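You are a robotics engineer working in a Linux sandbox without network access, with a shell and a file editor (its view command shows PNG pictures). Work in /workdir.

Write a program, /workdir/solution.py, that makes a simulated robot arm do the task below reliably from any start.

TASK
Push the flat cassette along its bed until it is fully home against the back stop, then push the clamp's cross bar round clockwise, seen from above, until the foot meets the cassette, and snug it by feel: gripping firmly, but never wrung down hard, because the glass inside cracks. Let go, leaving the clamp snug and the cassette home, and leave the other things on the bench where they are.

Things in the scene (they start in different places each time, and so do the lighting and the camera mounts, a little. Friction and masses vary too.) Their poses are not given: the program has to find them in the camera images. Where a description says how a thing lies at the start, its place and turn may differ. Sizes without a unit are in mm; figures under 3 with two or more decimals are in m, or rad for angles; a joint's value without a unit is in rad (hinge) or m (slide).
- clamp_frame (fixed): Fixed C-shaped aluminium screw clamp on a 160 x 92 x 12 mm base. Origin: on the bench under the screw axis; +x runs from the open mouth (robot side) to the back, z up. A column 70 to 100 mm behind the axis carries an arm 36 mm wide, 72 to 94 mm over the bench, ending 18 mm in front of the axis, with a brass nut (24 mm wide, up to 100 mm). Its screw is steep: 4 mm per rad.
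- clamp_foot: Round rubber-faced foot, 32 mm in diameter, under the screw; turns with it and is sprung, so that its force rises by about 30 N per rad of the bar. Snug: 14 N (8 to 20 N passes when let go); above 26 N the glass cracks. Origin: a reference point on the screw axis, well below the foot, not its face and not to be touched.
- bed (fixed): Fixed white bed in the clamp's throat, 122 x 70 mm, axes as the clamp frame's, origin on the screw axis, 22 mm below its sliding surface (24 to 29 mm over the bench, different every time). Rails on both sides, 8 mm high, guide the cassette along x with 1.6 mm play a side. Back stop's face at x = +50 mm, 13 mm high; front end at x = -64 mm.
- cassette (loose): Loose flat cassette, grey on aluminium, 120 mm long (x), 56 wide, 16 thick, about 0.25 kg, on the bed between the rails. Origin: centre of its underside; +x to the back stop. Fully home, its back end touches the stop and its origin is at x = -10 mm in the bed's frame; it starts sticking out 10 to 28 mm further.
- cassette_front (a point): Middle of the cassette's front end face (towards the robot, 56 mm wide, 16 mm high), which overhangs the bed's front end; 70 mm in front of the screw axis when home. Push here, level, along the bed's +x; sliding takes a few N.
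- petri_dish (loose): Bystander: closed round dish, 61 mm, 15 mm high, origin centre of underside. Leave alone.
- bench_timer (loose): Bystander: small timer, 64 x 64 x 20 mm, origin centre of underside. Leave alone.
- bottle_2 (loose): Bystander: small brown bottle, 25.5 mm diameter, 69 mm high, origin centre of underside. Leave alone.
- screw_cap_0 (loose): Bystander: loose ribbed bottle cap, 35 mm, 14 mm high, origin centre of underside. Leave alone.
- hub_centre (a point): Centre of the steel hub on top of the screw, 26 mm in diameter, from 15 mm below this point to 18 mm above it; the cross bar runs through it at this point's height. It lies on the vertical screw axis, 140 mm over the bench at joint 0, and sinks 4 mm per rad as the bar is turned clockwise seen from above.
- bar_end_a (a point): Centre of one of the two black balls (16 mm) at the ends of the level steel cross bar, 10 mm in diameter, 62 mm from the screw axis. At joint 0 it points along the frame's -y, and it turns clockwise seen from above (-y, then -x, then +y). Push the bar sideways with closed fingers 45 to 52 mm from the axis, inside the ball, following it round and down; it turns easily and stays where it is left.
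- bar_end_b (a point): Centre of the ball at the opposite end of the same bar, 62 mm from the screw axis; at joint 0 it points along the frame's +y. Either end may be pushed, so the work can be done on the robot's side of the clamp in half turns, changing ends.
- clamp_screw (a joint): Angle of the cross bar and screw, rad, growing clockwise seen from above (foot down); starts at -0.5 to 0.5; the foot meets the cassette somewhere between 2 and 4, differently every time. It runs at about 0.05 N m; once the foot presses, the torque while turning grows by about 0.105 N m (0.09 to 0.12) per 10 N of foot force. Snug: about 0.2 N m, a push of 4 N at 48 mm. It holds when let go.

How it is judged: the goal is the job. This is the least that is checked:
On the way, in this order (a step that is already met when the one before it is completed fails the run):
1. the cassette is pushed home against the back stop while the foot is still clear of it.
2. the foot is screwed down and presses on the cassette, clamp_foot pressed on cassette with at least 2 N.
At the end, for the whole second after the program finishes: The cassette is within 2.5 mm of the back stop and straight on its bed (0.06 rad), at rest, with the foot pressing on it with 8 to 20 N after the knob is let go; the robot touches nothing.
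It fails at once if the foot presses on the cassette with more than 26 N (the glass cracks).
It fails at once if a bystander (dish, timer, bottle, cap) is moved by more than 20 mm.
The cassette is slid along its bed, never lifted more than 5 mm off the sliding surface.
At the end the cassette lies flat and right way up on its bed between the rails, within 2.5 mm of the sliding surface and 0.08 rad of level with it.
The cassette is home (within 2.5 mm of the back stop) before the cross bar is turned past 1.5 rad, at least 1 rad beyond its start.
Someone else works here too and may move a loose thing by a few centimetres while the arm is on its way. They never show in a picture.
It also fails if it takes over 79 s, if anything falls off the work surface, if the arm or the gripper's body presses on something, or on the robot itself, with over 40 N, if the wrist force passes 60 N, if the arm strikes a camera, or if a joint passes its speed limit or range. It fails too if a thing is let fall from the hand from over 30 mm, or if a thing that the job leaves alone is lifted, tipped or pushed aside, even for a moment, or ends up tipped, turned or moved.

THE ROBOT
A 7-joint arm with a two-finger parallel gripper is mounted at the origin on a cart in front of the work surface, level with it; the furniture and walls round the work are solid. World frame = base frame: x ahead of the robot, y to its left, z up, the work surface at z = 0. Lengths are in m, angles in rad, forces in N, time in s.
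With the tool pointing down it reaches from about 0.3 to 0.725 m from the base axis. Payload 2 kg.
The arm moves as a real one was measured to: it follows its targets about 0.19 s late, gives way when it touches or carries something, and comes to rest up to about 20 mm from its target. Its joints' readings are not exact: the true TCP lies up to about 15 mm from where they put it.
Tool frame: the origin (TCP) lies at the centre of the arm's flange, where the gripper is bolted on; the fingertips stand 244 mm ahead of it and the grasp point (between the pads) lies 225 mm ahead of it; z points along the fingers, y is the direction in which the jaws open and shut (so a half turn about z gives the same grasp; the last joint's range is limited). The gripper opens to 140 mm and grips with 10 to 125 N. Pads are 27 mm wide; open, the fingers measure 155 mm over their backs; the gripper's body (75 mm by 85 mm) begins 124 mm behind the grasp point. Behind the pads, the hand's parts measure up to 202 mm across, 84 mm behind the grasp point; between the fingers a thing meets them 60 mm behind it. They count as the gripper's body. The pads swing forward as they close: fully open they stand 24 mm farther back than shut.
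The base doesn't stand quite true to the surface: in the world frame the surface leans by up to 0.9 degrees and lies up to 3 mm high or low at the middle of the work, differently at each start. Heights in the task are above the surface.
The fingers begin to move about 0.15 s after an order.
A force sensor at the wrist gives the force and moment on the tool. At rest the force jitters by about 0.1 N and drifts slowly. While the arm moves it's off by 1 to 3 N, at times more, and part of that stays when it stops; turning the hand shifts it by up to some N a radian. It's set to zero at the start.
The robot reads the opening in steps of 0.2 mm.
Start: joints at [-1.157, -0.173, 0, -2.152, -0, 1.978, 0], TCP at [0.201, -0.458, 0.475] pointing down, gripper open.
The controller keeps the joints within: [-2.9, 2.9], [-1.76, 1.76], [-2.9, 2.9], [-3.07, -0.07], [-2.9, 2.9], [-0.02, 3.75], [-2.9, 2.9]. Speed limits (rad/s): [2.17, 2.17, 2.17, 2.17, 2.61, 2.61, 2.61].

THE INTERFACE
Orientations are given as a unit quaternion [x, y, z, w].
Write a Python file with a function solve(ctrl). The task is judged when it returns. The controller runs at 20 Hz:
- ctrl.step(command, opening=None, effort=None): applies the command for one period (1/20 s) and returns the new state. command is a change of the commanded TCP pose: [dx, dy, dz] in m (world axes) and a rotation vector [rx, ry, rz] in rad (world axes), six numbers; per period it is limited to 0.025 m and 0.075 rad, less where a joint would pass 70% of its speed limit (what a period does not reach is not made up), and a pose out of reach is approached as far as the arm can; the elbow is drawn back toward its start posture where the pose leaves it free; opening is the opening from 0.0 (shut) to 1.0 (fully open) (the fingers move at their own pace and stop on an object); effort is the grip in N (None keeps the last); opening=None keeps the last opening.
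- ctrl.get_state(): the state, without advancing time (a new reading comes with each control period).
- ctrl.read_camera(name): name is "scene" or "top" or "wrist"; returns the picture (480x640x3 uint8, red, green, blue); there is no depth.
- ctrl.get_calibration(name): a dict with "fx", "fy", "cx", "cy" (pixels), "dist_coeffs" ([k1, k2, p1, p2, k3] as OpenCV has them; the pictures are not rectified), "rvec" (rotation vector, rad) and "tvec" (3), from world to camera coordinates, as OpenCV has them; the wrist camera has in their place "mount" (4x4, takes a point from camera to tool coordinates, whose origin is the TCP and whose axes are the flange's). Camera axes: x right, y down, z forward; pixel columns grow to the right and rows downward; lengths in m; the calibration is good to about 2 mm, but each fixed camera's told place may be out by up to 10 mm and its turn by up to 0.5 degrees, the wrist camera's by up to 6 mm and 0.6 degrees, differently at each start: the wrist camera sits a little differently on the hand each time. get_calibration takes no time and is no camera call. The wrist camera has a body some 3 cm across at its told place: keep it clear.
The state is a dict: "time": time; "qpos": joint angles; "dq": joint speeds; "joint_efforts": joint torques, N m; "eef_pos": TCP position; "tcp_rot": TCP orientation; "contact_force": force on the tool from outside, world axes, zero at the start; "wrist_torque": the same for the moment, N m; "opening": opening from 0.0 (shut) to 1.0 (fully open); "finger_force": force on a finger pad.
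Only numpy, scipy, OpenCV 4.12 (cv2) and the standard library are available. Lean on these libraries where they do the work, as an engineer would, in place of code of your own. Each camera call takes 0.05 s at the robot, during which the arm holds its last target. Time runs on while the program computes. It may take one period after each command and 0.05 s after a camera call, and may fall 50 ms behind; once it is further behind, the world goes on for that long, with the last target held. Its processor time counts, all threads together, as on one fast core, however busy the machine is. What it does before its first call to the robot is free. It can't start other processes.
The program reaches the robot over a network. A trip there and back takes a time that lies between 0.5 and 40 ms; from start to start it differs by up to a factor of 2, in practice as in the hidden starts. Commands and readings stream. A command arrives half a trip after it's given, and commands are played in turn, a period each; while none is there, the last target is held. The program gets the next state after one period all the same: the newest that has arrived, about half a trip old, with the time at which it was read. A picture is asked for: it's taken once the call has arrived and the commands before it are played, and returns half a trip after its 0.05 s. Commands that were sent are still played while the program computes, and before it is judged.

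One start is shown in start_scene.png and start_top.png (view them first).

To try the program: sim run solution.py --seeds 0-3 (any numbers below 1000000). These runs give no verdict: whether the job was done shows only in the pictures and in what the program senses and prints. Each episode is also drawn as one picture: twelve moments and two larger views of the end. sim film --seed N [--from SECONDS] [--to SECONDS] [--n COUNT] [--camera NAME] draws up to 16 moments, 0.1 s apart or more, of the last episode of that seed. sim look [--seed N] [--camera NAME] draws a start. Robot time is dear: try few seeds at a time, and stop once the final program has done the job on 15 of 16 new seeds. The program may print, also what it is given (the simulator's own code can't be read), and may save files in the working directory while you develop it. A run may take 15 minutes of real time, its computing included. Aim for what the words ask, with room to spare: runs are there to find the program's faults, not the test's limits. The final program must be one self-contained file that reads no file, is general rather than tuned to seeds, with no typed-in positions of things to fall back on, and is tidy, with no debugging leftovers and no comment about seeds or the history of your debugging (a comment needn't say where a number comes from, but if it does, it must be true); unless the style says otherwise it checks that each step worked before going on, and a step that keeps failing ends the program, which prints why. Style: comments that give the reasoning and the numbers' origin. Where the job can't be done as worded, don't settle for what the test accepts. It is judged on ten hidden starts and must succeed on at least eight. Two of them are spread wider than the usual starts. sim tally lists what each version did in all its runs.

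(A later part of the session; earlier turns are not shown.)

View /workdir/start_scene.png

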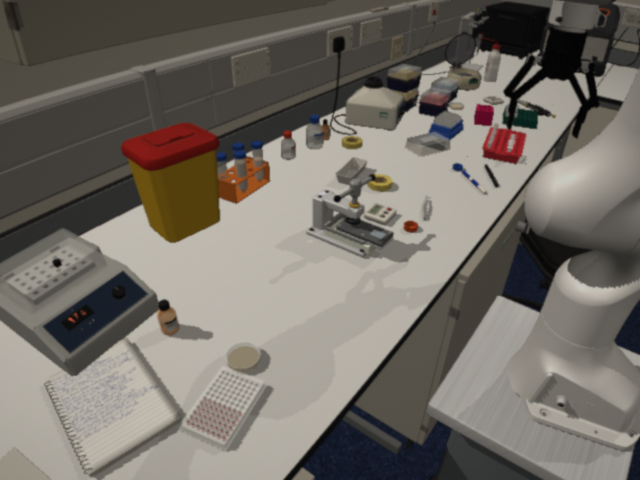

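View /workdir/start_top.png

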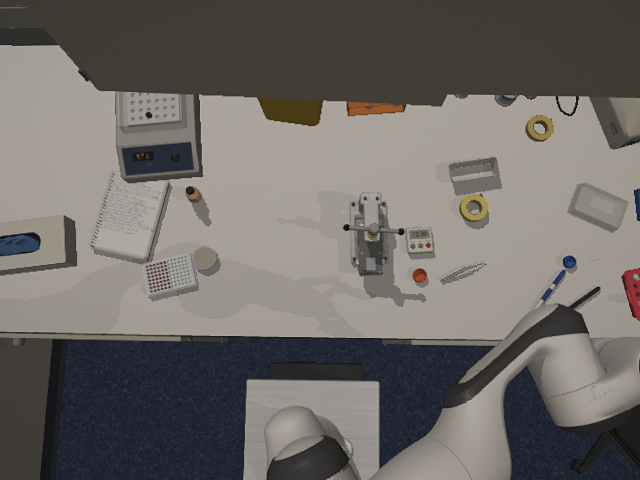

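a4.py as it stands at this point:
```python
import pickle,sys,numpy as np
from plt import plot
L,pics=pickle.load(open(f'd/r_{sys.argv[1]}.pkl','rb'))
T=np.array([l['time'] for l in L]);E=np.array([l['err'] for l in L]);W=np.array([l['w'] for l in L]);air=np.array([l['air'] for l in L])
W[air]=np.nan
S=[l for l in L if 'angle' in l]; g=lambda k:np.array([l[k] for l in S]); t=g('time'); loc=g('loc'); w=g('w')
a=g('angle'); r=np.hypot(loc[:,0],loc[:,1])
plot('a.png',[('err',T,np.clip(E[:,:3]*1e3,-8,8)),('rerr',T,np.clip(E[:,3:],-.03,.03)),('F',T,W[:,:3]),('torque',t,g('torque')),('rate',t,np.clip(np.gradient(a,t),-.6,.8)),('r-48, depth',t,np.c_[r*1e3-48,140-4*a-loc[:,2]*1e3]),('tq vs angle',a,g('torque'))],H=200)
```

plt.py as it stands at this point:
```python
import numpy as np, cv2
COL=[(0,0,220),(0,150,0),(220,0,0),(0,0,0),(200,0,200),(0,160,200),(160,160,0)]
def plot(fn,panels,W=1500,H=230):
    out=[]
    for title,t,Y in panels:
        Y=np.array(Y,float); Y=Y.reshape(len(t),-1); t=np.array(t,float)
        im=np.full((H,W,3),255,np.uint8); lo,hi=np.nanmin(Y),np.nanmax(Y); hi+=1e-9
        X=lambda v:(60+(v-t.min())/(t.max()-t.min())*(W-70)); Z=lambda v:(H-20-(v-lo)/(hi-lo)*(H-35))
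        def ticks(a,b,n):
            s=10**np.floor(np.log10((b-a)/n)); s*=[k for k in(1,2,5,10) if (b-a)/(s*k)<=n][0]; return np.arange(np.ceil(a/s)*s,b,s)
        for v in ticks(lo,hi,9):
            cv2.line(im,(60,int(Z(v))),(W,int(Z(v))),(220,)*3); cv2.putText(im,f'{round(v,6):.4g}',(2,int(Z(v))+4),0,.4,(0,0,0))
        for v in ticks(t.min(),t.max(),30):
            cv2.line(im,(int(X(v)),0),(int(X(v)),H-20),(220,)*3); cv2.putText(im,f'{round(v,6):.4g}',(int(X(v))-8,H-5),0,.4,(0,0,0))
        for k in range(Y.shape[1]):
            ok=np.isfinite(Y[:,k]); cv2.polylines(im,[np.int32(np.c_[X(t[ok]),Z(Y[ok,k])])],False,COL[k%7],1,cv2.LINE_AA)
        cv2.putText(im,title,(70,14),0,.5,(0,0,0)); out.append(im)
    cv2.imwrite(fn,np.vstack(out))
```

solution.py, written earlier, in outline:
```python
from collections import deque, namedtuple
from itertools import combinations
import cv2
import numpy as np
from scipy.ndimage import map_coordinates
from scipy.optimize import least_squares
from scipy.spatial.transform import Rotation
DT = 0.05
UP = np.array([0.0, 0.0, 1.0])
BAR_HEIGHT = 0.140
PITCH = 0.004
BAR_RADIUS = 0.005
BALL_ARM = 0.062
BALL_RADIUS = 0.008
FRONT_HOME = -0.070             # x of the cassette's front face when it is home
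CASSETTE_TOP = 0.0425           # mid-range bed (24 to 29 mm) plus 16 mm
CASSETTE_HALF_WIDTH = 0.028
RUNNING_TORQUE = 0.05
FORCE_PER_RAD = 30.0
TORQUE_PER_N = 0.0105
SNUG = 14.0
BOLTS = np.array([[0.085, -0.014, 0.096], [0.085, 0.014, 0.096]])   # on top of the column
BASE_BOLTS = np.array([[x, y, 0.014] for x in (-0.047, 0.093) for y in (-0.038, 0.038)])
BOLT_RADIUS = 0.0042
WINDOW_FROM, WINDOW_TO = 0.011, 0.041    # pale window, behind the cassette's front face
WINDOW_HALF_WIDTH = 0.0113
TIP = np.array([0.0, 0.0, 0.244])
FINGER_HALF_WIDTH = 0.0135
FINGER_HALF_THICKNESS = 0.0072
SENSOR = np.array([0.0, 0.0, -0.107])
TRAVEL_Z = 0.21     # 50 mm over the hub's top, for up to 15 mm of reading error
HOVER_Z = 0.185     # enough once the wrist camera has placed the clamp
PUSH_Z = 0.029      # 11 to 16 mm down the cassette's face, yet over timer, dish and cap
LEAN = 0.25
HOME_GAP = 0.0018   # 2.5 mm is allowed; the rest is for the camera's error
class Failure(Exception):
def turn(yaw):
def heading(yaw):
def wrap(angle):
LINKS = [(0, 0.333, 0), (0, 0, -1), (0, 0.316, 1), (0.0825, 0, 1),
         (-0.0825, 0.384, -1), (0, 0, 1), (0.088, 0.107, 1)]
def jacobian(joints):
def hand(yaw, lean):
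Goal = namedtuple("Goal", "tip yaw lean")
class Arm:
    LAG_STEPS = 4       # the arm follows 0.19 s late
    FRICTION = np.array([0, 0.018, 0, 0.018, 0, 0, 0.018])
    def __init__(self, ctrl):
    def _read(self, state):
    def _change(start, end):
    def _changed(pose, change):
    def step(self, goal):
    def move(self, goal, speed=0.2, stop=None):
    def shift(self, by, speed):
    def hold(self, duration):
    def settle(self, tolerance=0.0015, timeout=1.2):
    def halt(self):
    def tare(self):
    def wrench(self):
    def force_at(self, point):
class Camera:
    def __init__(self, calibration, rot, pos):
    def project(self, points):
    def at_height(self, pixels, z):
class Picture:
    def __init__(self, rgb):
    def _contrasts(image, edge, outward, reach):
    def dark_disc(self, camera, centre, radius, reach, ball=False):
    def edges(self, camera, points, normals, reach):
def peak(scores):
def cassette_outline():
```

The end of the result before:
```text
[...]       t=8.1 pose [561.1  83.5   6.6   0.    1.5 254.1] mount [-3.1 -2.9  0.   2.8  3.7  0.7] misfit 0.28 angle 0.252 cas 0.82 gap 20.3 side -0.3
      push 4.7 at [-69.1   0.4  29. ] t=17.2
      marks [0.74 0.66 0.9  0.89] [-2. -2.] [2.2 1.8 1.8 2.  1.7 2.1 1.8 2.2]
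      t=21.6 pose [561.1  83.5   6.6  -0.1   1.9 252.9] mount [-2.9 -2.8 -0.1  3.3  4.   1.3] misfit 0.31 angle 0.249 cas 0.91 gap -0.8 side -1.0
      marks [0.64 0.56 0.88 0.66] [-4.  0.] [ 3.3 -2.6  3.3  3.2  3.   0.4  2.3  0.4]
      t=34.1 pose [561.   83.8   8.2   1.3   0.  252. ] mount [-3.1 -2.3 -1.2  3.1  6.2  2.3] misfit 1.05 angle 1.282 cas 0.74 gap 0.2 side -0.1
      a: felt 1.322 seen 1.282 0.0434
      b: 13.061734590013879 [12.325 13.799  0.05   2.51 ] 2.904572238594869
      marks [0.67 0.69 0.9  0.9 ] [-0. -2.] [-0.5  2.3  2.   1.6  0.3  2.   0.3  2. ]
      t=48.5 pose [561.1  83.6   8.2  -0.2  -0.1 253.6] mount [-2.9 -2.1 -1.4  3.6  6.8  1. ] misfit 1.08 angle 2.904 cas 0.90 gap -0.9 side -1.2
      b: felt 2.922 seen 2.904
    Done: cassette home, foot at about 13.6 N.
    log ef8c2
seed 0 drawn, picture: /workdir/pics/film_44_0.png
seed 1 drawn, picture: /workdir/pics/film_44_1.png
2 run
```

```bash
cd /workdir; python3 a4.py f9130
```

View /workdir/a.png

View /workdir/pics/film_44_1.png

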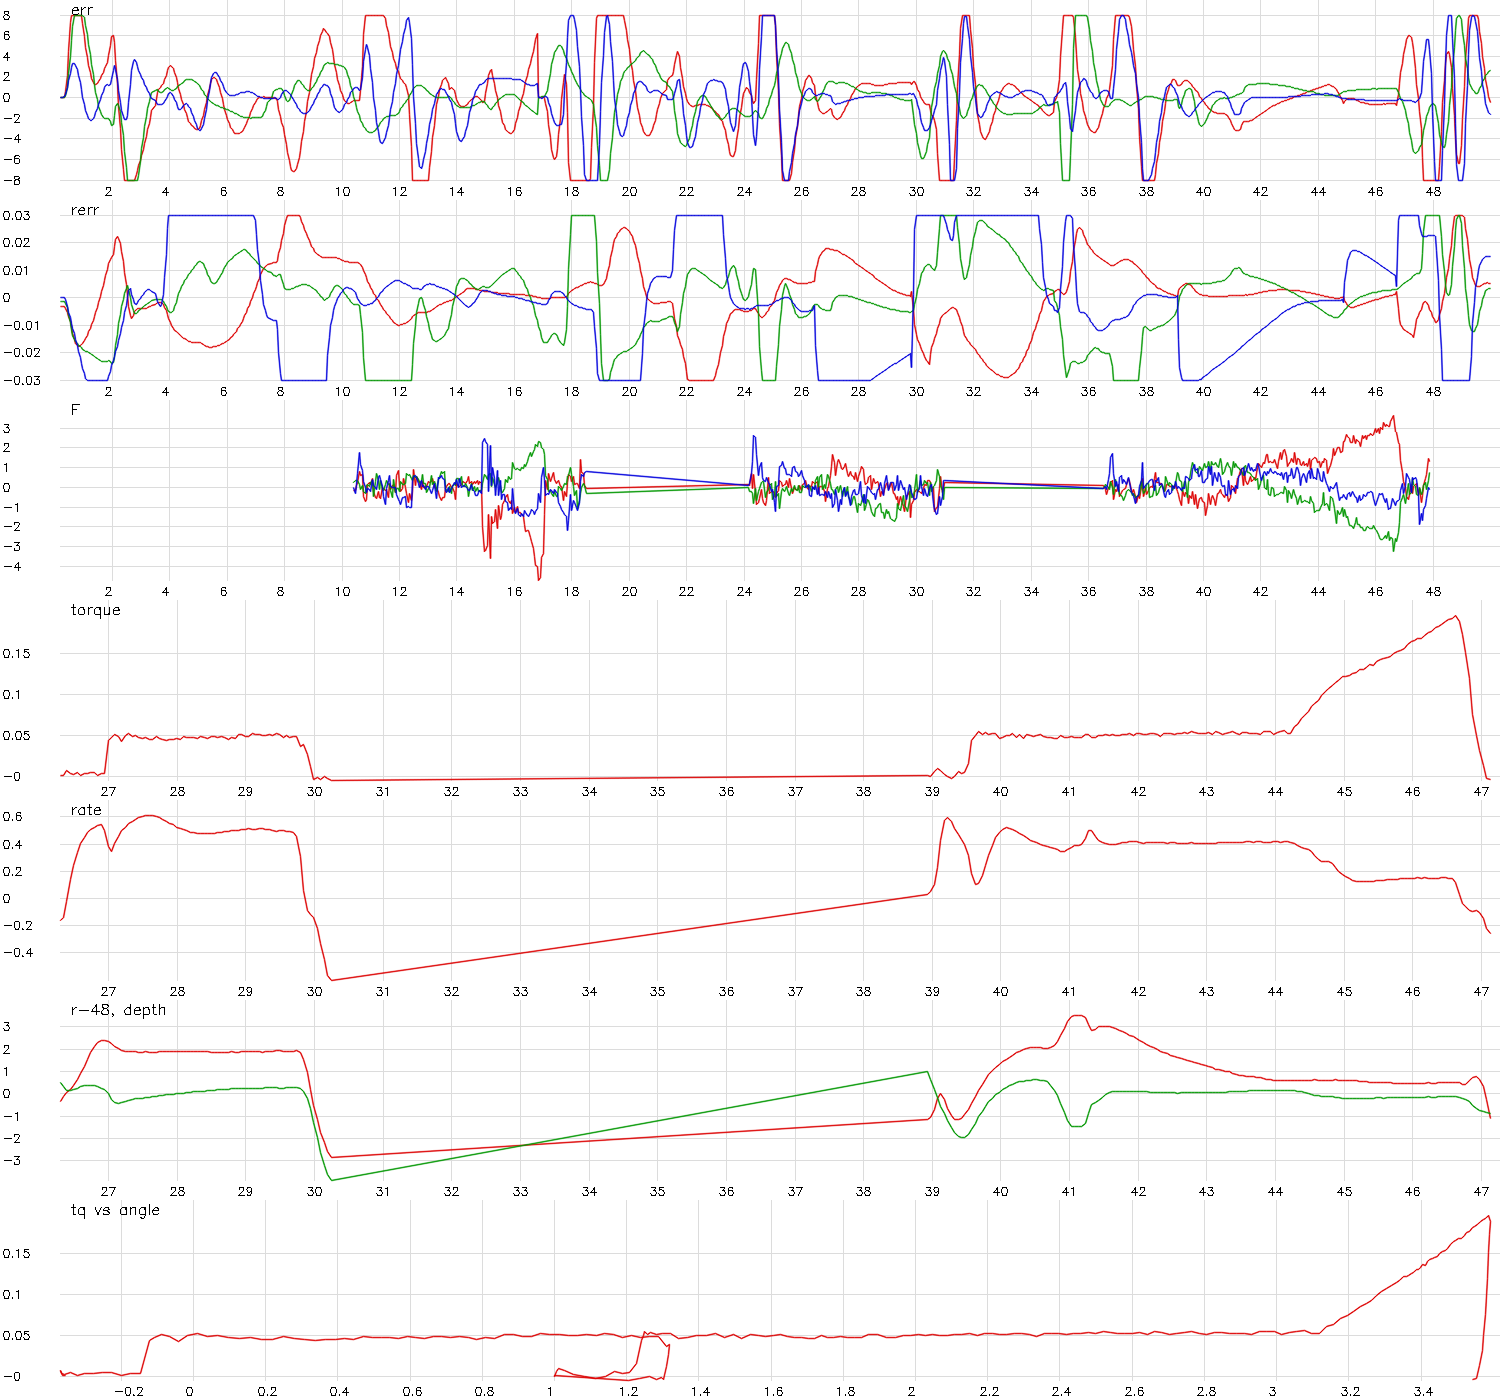

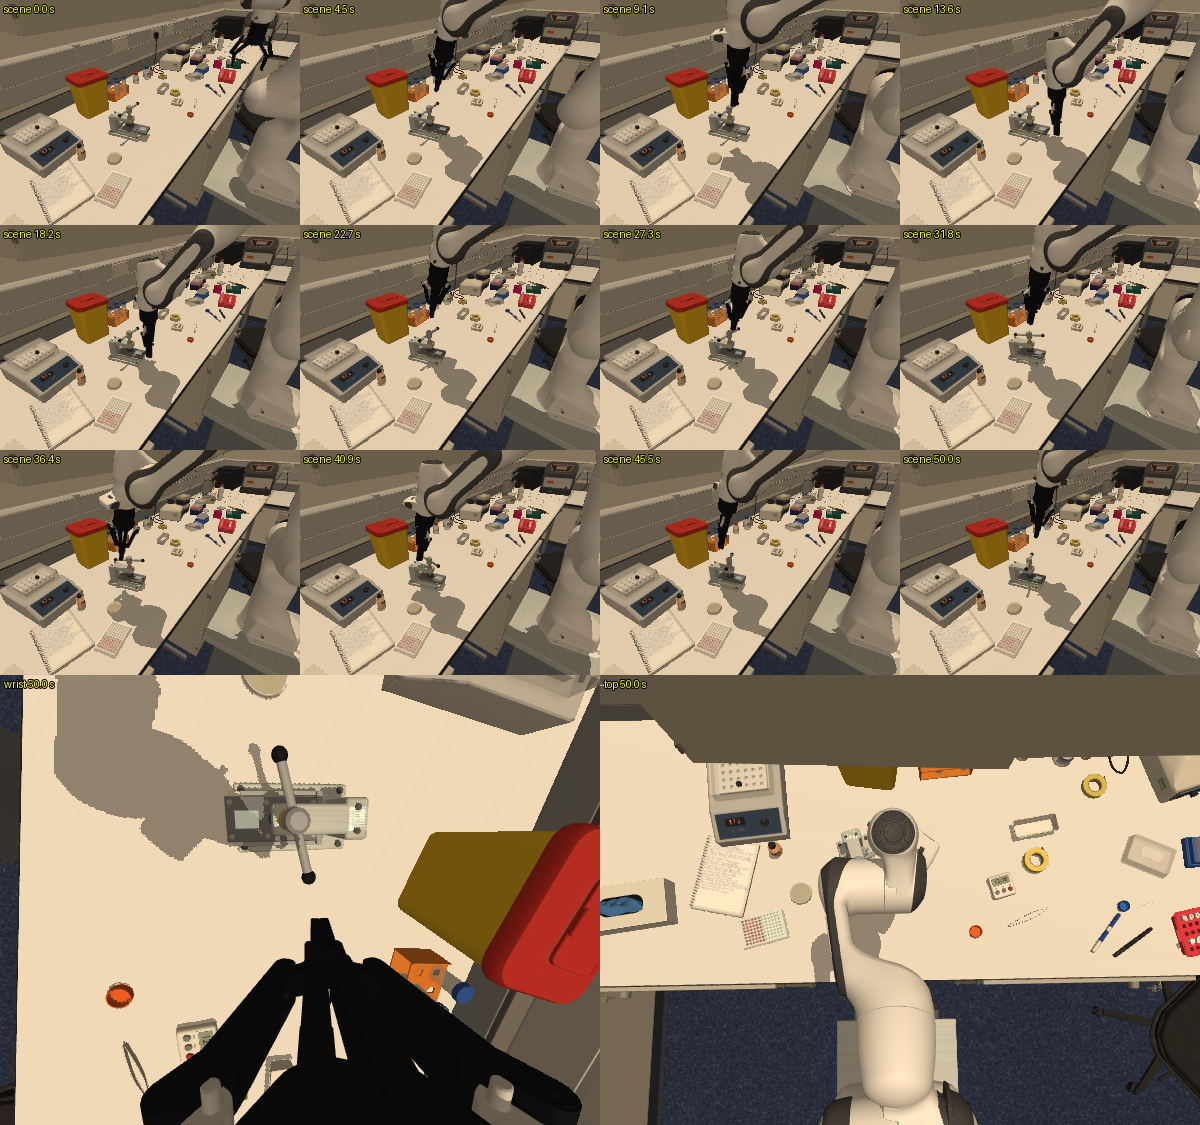

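```bash
cd /workdir; cat > a8.py <<'E'
import pickle,numpy as np,sys
from plt import plot
import solution as S
from scipy.spatial.transform import Rotation as Ro
np.set_printoptions(precision=4,suppress=True,linewidth=170)
for n in sys.argv[1:]:
    L,pics=pickle.load(open(f'd/r_{n}.pkl','rb')); g=lambda k:np.array([l[k] for l in L]); t=g('time')
    p=pics[0][3]['eef_pos'].copy();R=Ro.from_quat(pics[0][3]['tcp_rot'])
    E=[];q=g('qpos');dq=np.gradient(q,t,axis=0)
    for l in L:
        p=p+l['cmd'][:3];R=Ro.from_rotvec(l['cmd'][3:])*R
        J=S.jacobian(l['qpos']); e=np.r_[p-l['eef_pos'],(R*Ro.from_quat(l['tcp_rot']).inv()).as_rotvec()]
        E.append(np.linalg.solve(J[:,[0,1,3,4,5,6]],e))
    E=np.array(E);P=[]
    for k,j in enumerate([0,1,3,4,5,6]):
        v=np.roll(dq[:,j],-2); m=(abs(v)>.02)&(abs(dq[:,j])>.02)&(t>5); A=np.c_[v,np.sign(v),np.ones(len(t))]
        c=np.linalg.lstsq(A[m],E[m,k],rcond=None)[0];print(j+1,c,(E[m,k]-A[m]@c).std())
        if j in(1,3,4,5):P.append((f'j{j+1}',t,np.clip(np.c_[E[:,k]-.25*v,v*.1],-.08,.08)))
plot('a.png',P+[('err',t,g('err')[:,:3]*1e3)],H=250)
E
python3 a8.py ef8c2 f9130
```

View /workdir/a.png

```text
1 [ 0.1327  0.0025 -0.0035] 0.008554397506095976
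2 [ 0.2     0.0227 -0.0075] 0.007542497427212943
4 [0.1012 0.0304 0.0014] 0.010669530712862042
5 [ 0.0349  0.0149 -0.0036] 0.004832192019340542
6 [ 0.2138  0.0186 -0.0061] 0.008455212607256773
7 [0.2221 0.0211 0.0003] 0.005991808518253963
1 [ 0.1716 -0.0046 -0.0025] 0.010635073082906121
2 [ 0.2105  0.0239 -0.0073] 0.00691124791686967
4 [0.0983 0.0313 0.0012] 0.009540500526970069
5 [ 0.1163  0.009  -0.0017] 0.009223025952410582
6 [ 0.2227  0.0178 -0.0069] 0.008985226527109045
7 [0.2345 0.0205 0.0017] 0.005997206187198307
```

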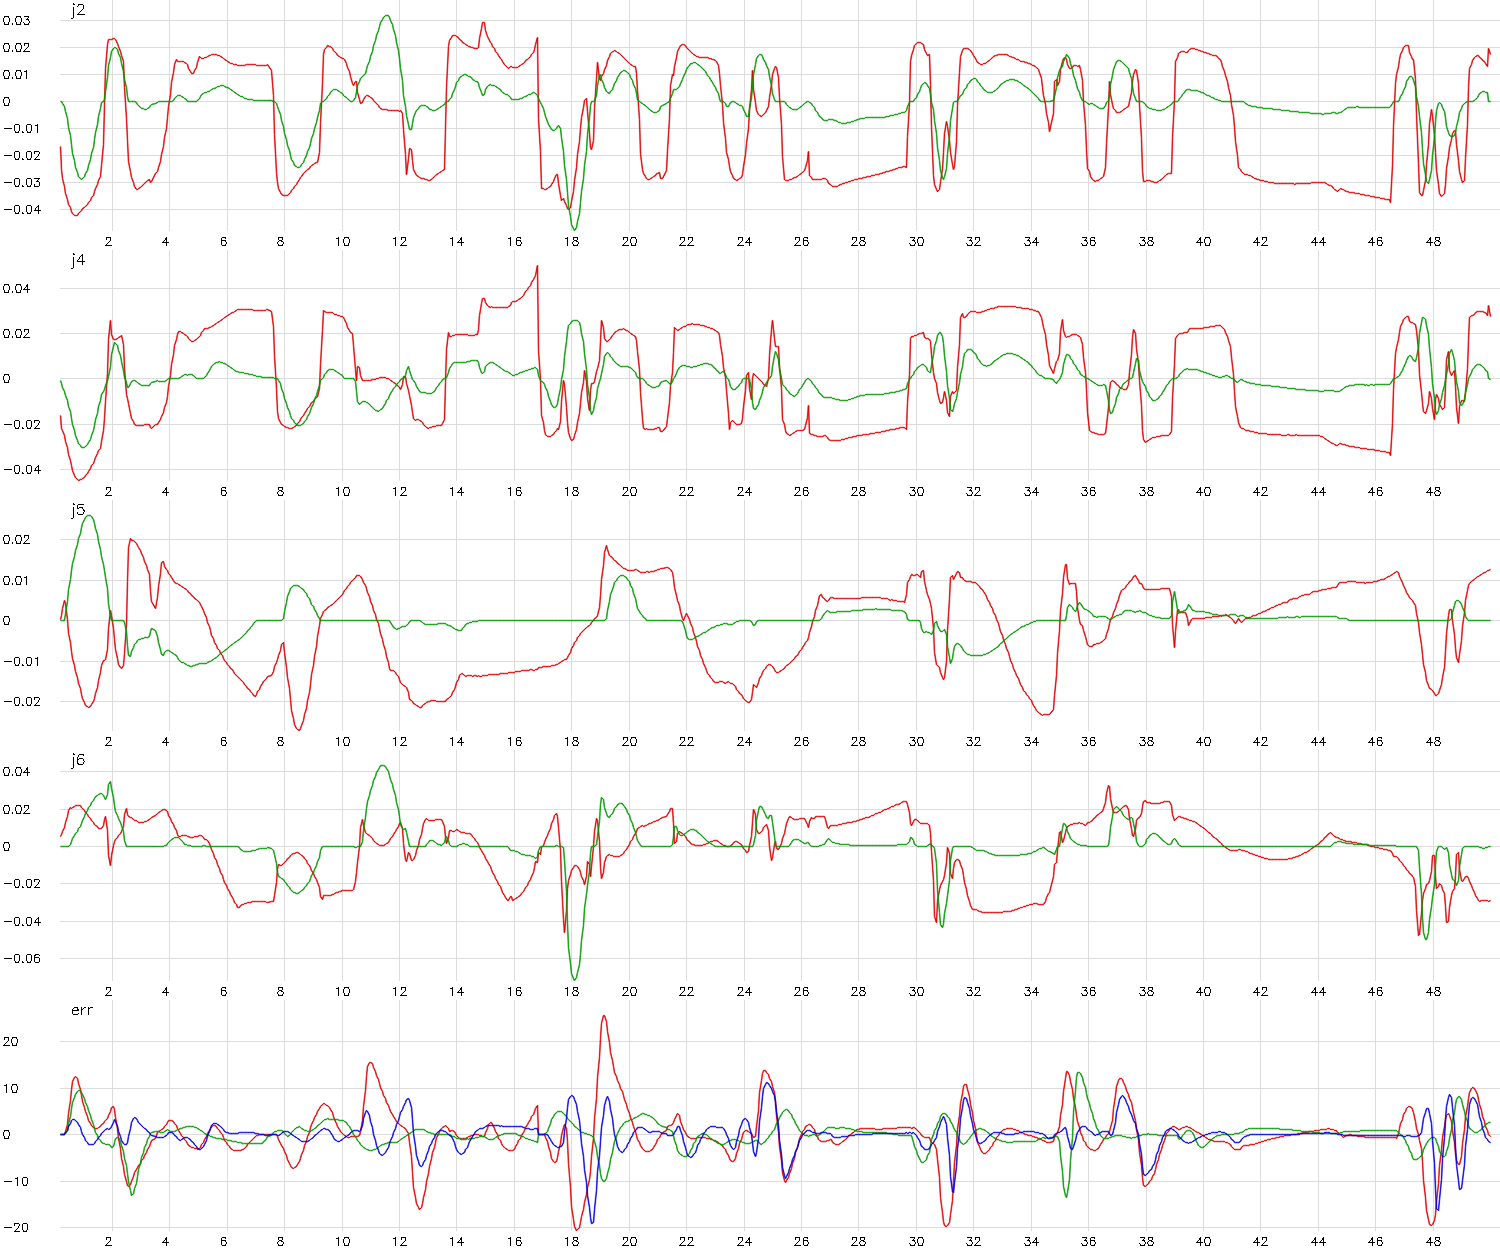

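```bash
cd /workdir; cat > a9.py <<'E'
import pickle,numpy as np,sys
from plt import plot
import solution as S
from scipy.optimize import least_squares
from scipy.spatial.transform import Rotation as Ro
np.set_printoptions(precision=3,suppress=True,linewidth=170)
Kq=np.array([40,30,50,25,35,25,10.])
for n in sys.argv[1:]:
    L,pics=pickle.load(open(f'd/r_{n}.pkl','rb')); g=lambda k:np.array([l[k] for l in L]); t=g('time')
    p=pics[0][3]['eef_pos'].copy();R=Ro.from_quat(pics[0][3]['tcp_rot'])
    X=[];JJ=[];q=g('qpos');dq=np.gradient(q,t,axis=0)
    for l in L:
        p=p+l['cmd'][:3];R=Ro.from_rotvec(l['cmd'][3:])*R
        JJ.append(S.jacobian(l['qpos'])); X.append((p,R))
    JJ=np.array(JJ)
    for d in (0,1,2):
        E=np.array([np.r_[X[max(i-d,0)][0]-l['eef_pos'],(X[max(i-d,0)][1]*Ro.from_quat(l['tcp_rot']).inv()).as_rotvec()] for i,l in enumerate(L)])
        m=(abs(dq[:,[1,3,5]])>.015).all(1)&(t>1)
        J=JJ[m];v=dq[m];sg=np.tanh(v/.005)
        def pred(x):
            K=np.diag(Kq)+np.einsum('nij,i,nik->njk',J,np.repeat(x[:2],3),J)
            return np.einsum('nij,nj->ni',J,np.linalg.solve(K,(x[2:9]*sg+x[9:16]*v+x[16:19]@np.eye(7)[[1,3,5]])[...,None])[...,0]+x[19]*v)
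        f=least_squares(lambda x:((pred(x)-E[m])*[1,1,1,.25,.25,.25]).ravel()*1e3,np.r_[500,15,np.ones(7)*.5,np.zeros(10),.1],loss='soft_l1',x_scale='jac')
        print(n,d,m.sum(),f.x,f.fun.reshape(-1,6).std(0))
E
python3 a9.py ef8c2 f9130 73f13
```

```text
ef8c2 0 309 [121.282   0.435   0.36    0.492   0.434   0.656   0.492   0.454   0.253   9.441   7.04   10.928   5.852   4.421   2.846   1.302  -0.454   0.211  -0.105   0.085] [3.696 2.569 6.894 1.973 2.314 4.135]
ef8c2 1 309 [521.332  17.032   1.081   1.172   0.976   1.128   1.142   0.688   0.675  -2.822   3.126  -9.214   0.977  -4.236   0.119   0.124  -1.232   0.91    0.01    0.16 ] [2.568 2.007 5.013 1.773 1.922 2.41 ]
ef8c2 2 309 [463.262  15.914   1.079   1.111   0.957   1.138   1.102   0.668   0.633  -3.334   3.07   -9.156   0.723  -4.341  -0.043   0.099  -1.129   0.861   0.005   0.114] [1.905 1.542 3.325 1.655 1.611 1.779]
f9130 0 329 [453.712  11.532   0.385   1.025   0.399   1.161   0.806   0.601   0.476   1.434   3.218  -5.18    0.029  -0.489   0.456   0.505  -0.998   0.791  -0.063   0.202] [3.663 3.076 7.393 1.991 2.548 5.001]
f9130 1 329 [428.374  12.595   0.58    1.041   0.61    1.14    0.812   0.623   0.511  -0.732   2.857  -7.457   0.093  -1.541   0.25    0.334  -0.959   0.767  -0.056   0.163] [2.61  2.25  5.305 1.643 2.083 2.83 ]
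f9130 2 329 [368.416  11.319   0.69    0.982   0.731   1.085   0.767   0.605   0.505  -1.554   2.627  -7.354   0.291  -1.931   0.149   0.214  -0.86    0.693  -0.06    0.118] [1.951 1.666 3.56  1.474 1.777 1.623]
73f13 0 338 [128.856  -0.089   0.301   0.809   0.128   0.984   0.512   0.459   0.214   9.252   5.255  14.055   4.57    4.471   2.372   1.325  -0.496   0.184  -0.229   0.09 ] [4.218 4.882 8.176 2.066 2.091 3.443]
73f13 1 338 [168.795   1.01    0.437   0.863   0.298   1.031   0.549   0.452   0.243   5.753   3.785   6.58    2.909   1.19    1.539   0.824  -0.559   0.267  -0.216   0.102] [3.207 3.725 5.941 2.07  1.911 2.173]
73f13 2 338 [308.186   9.357   0.831   1.168   0.704   1.11    0.745   0.536   0.457  -1.842   1.69   -6.391   0.759  -4.027   0.48    0.168  -0.831   0.49   -0.187   0.119] [2.354 2.598 4.126 2.181 1.804 1.462]
```

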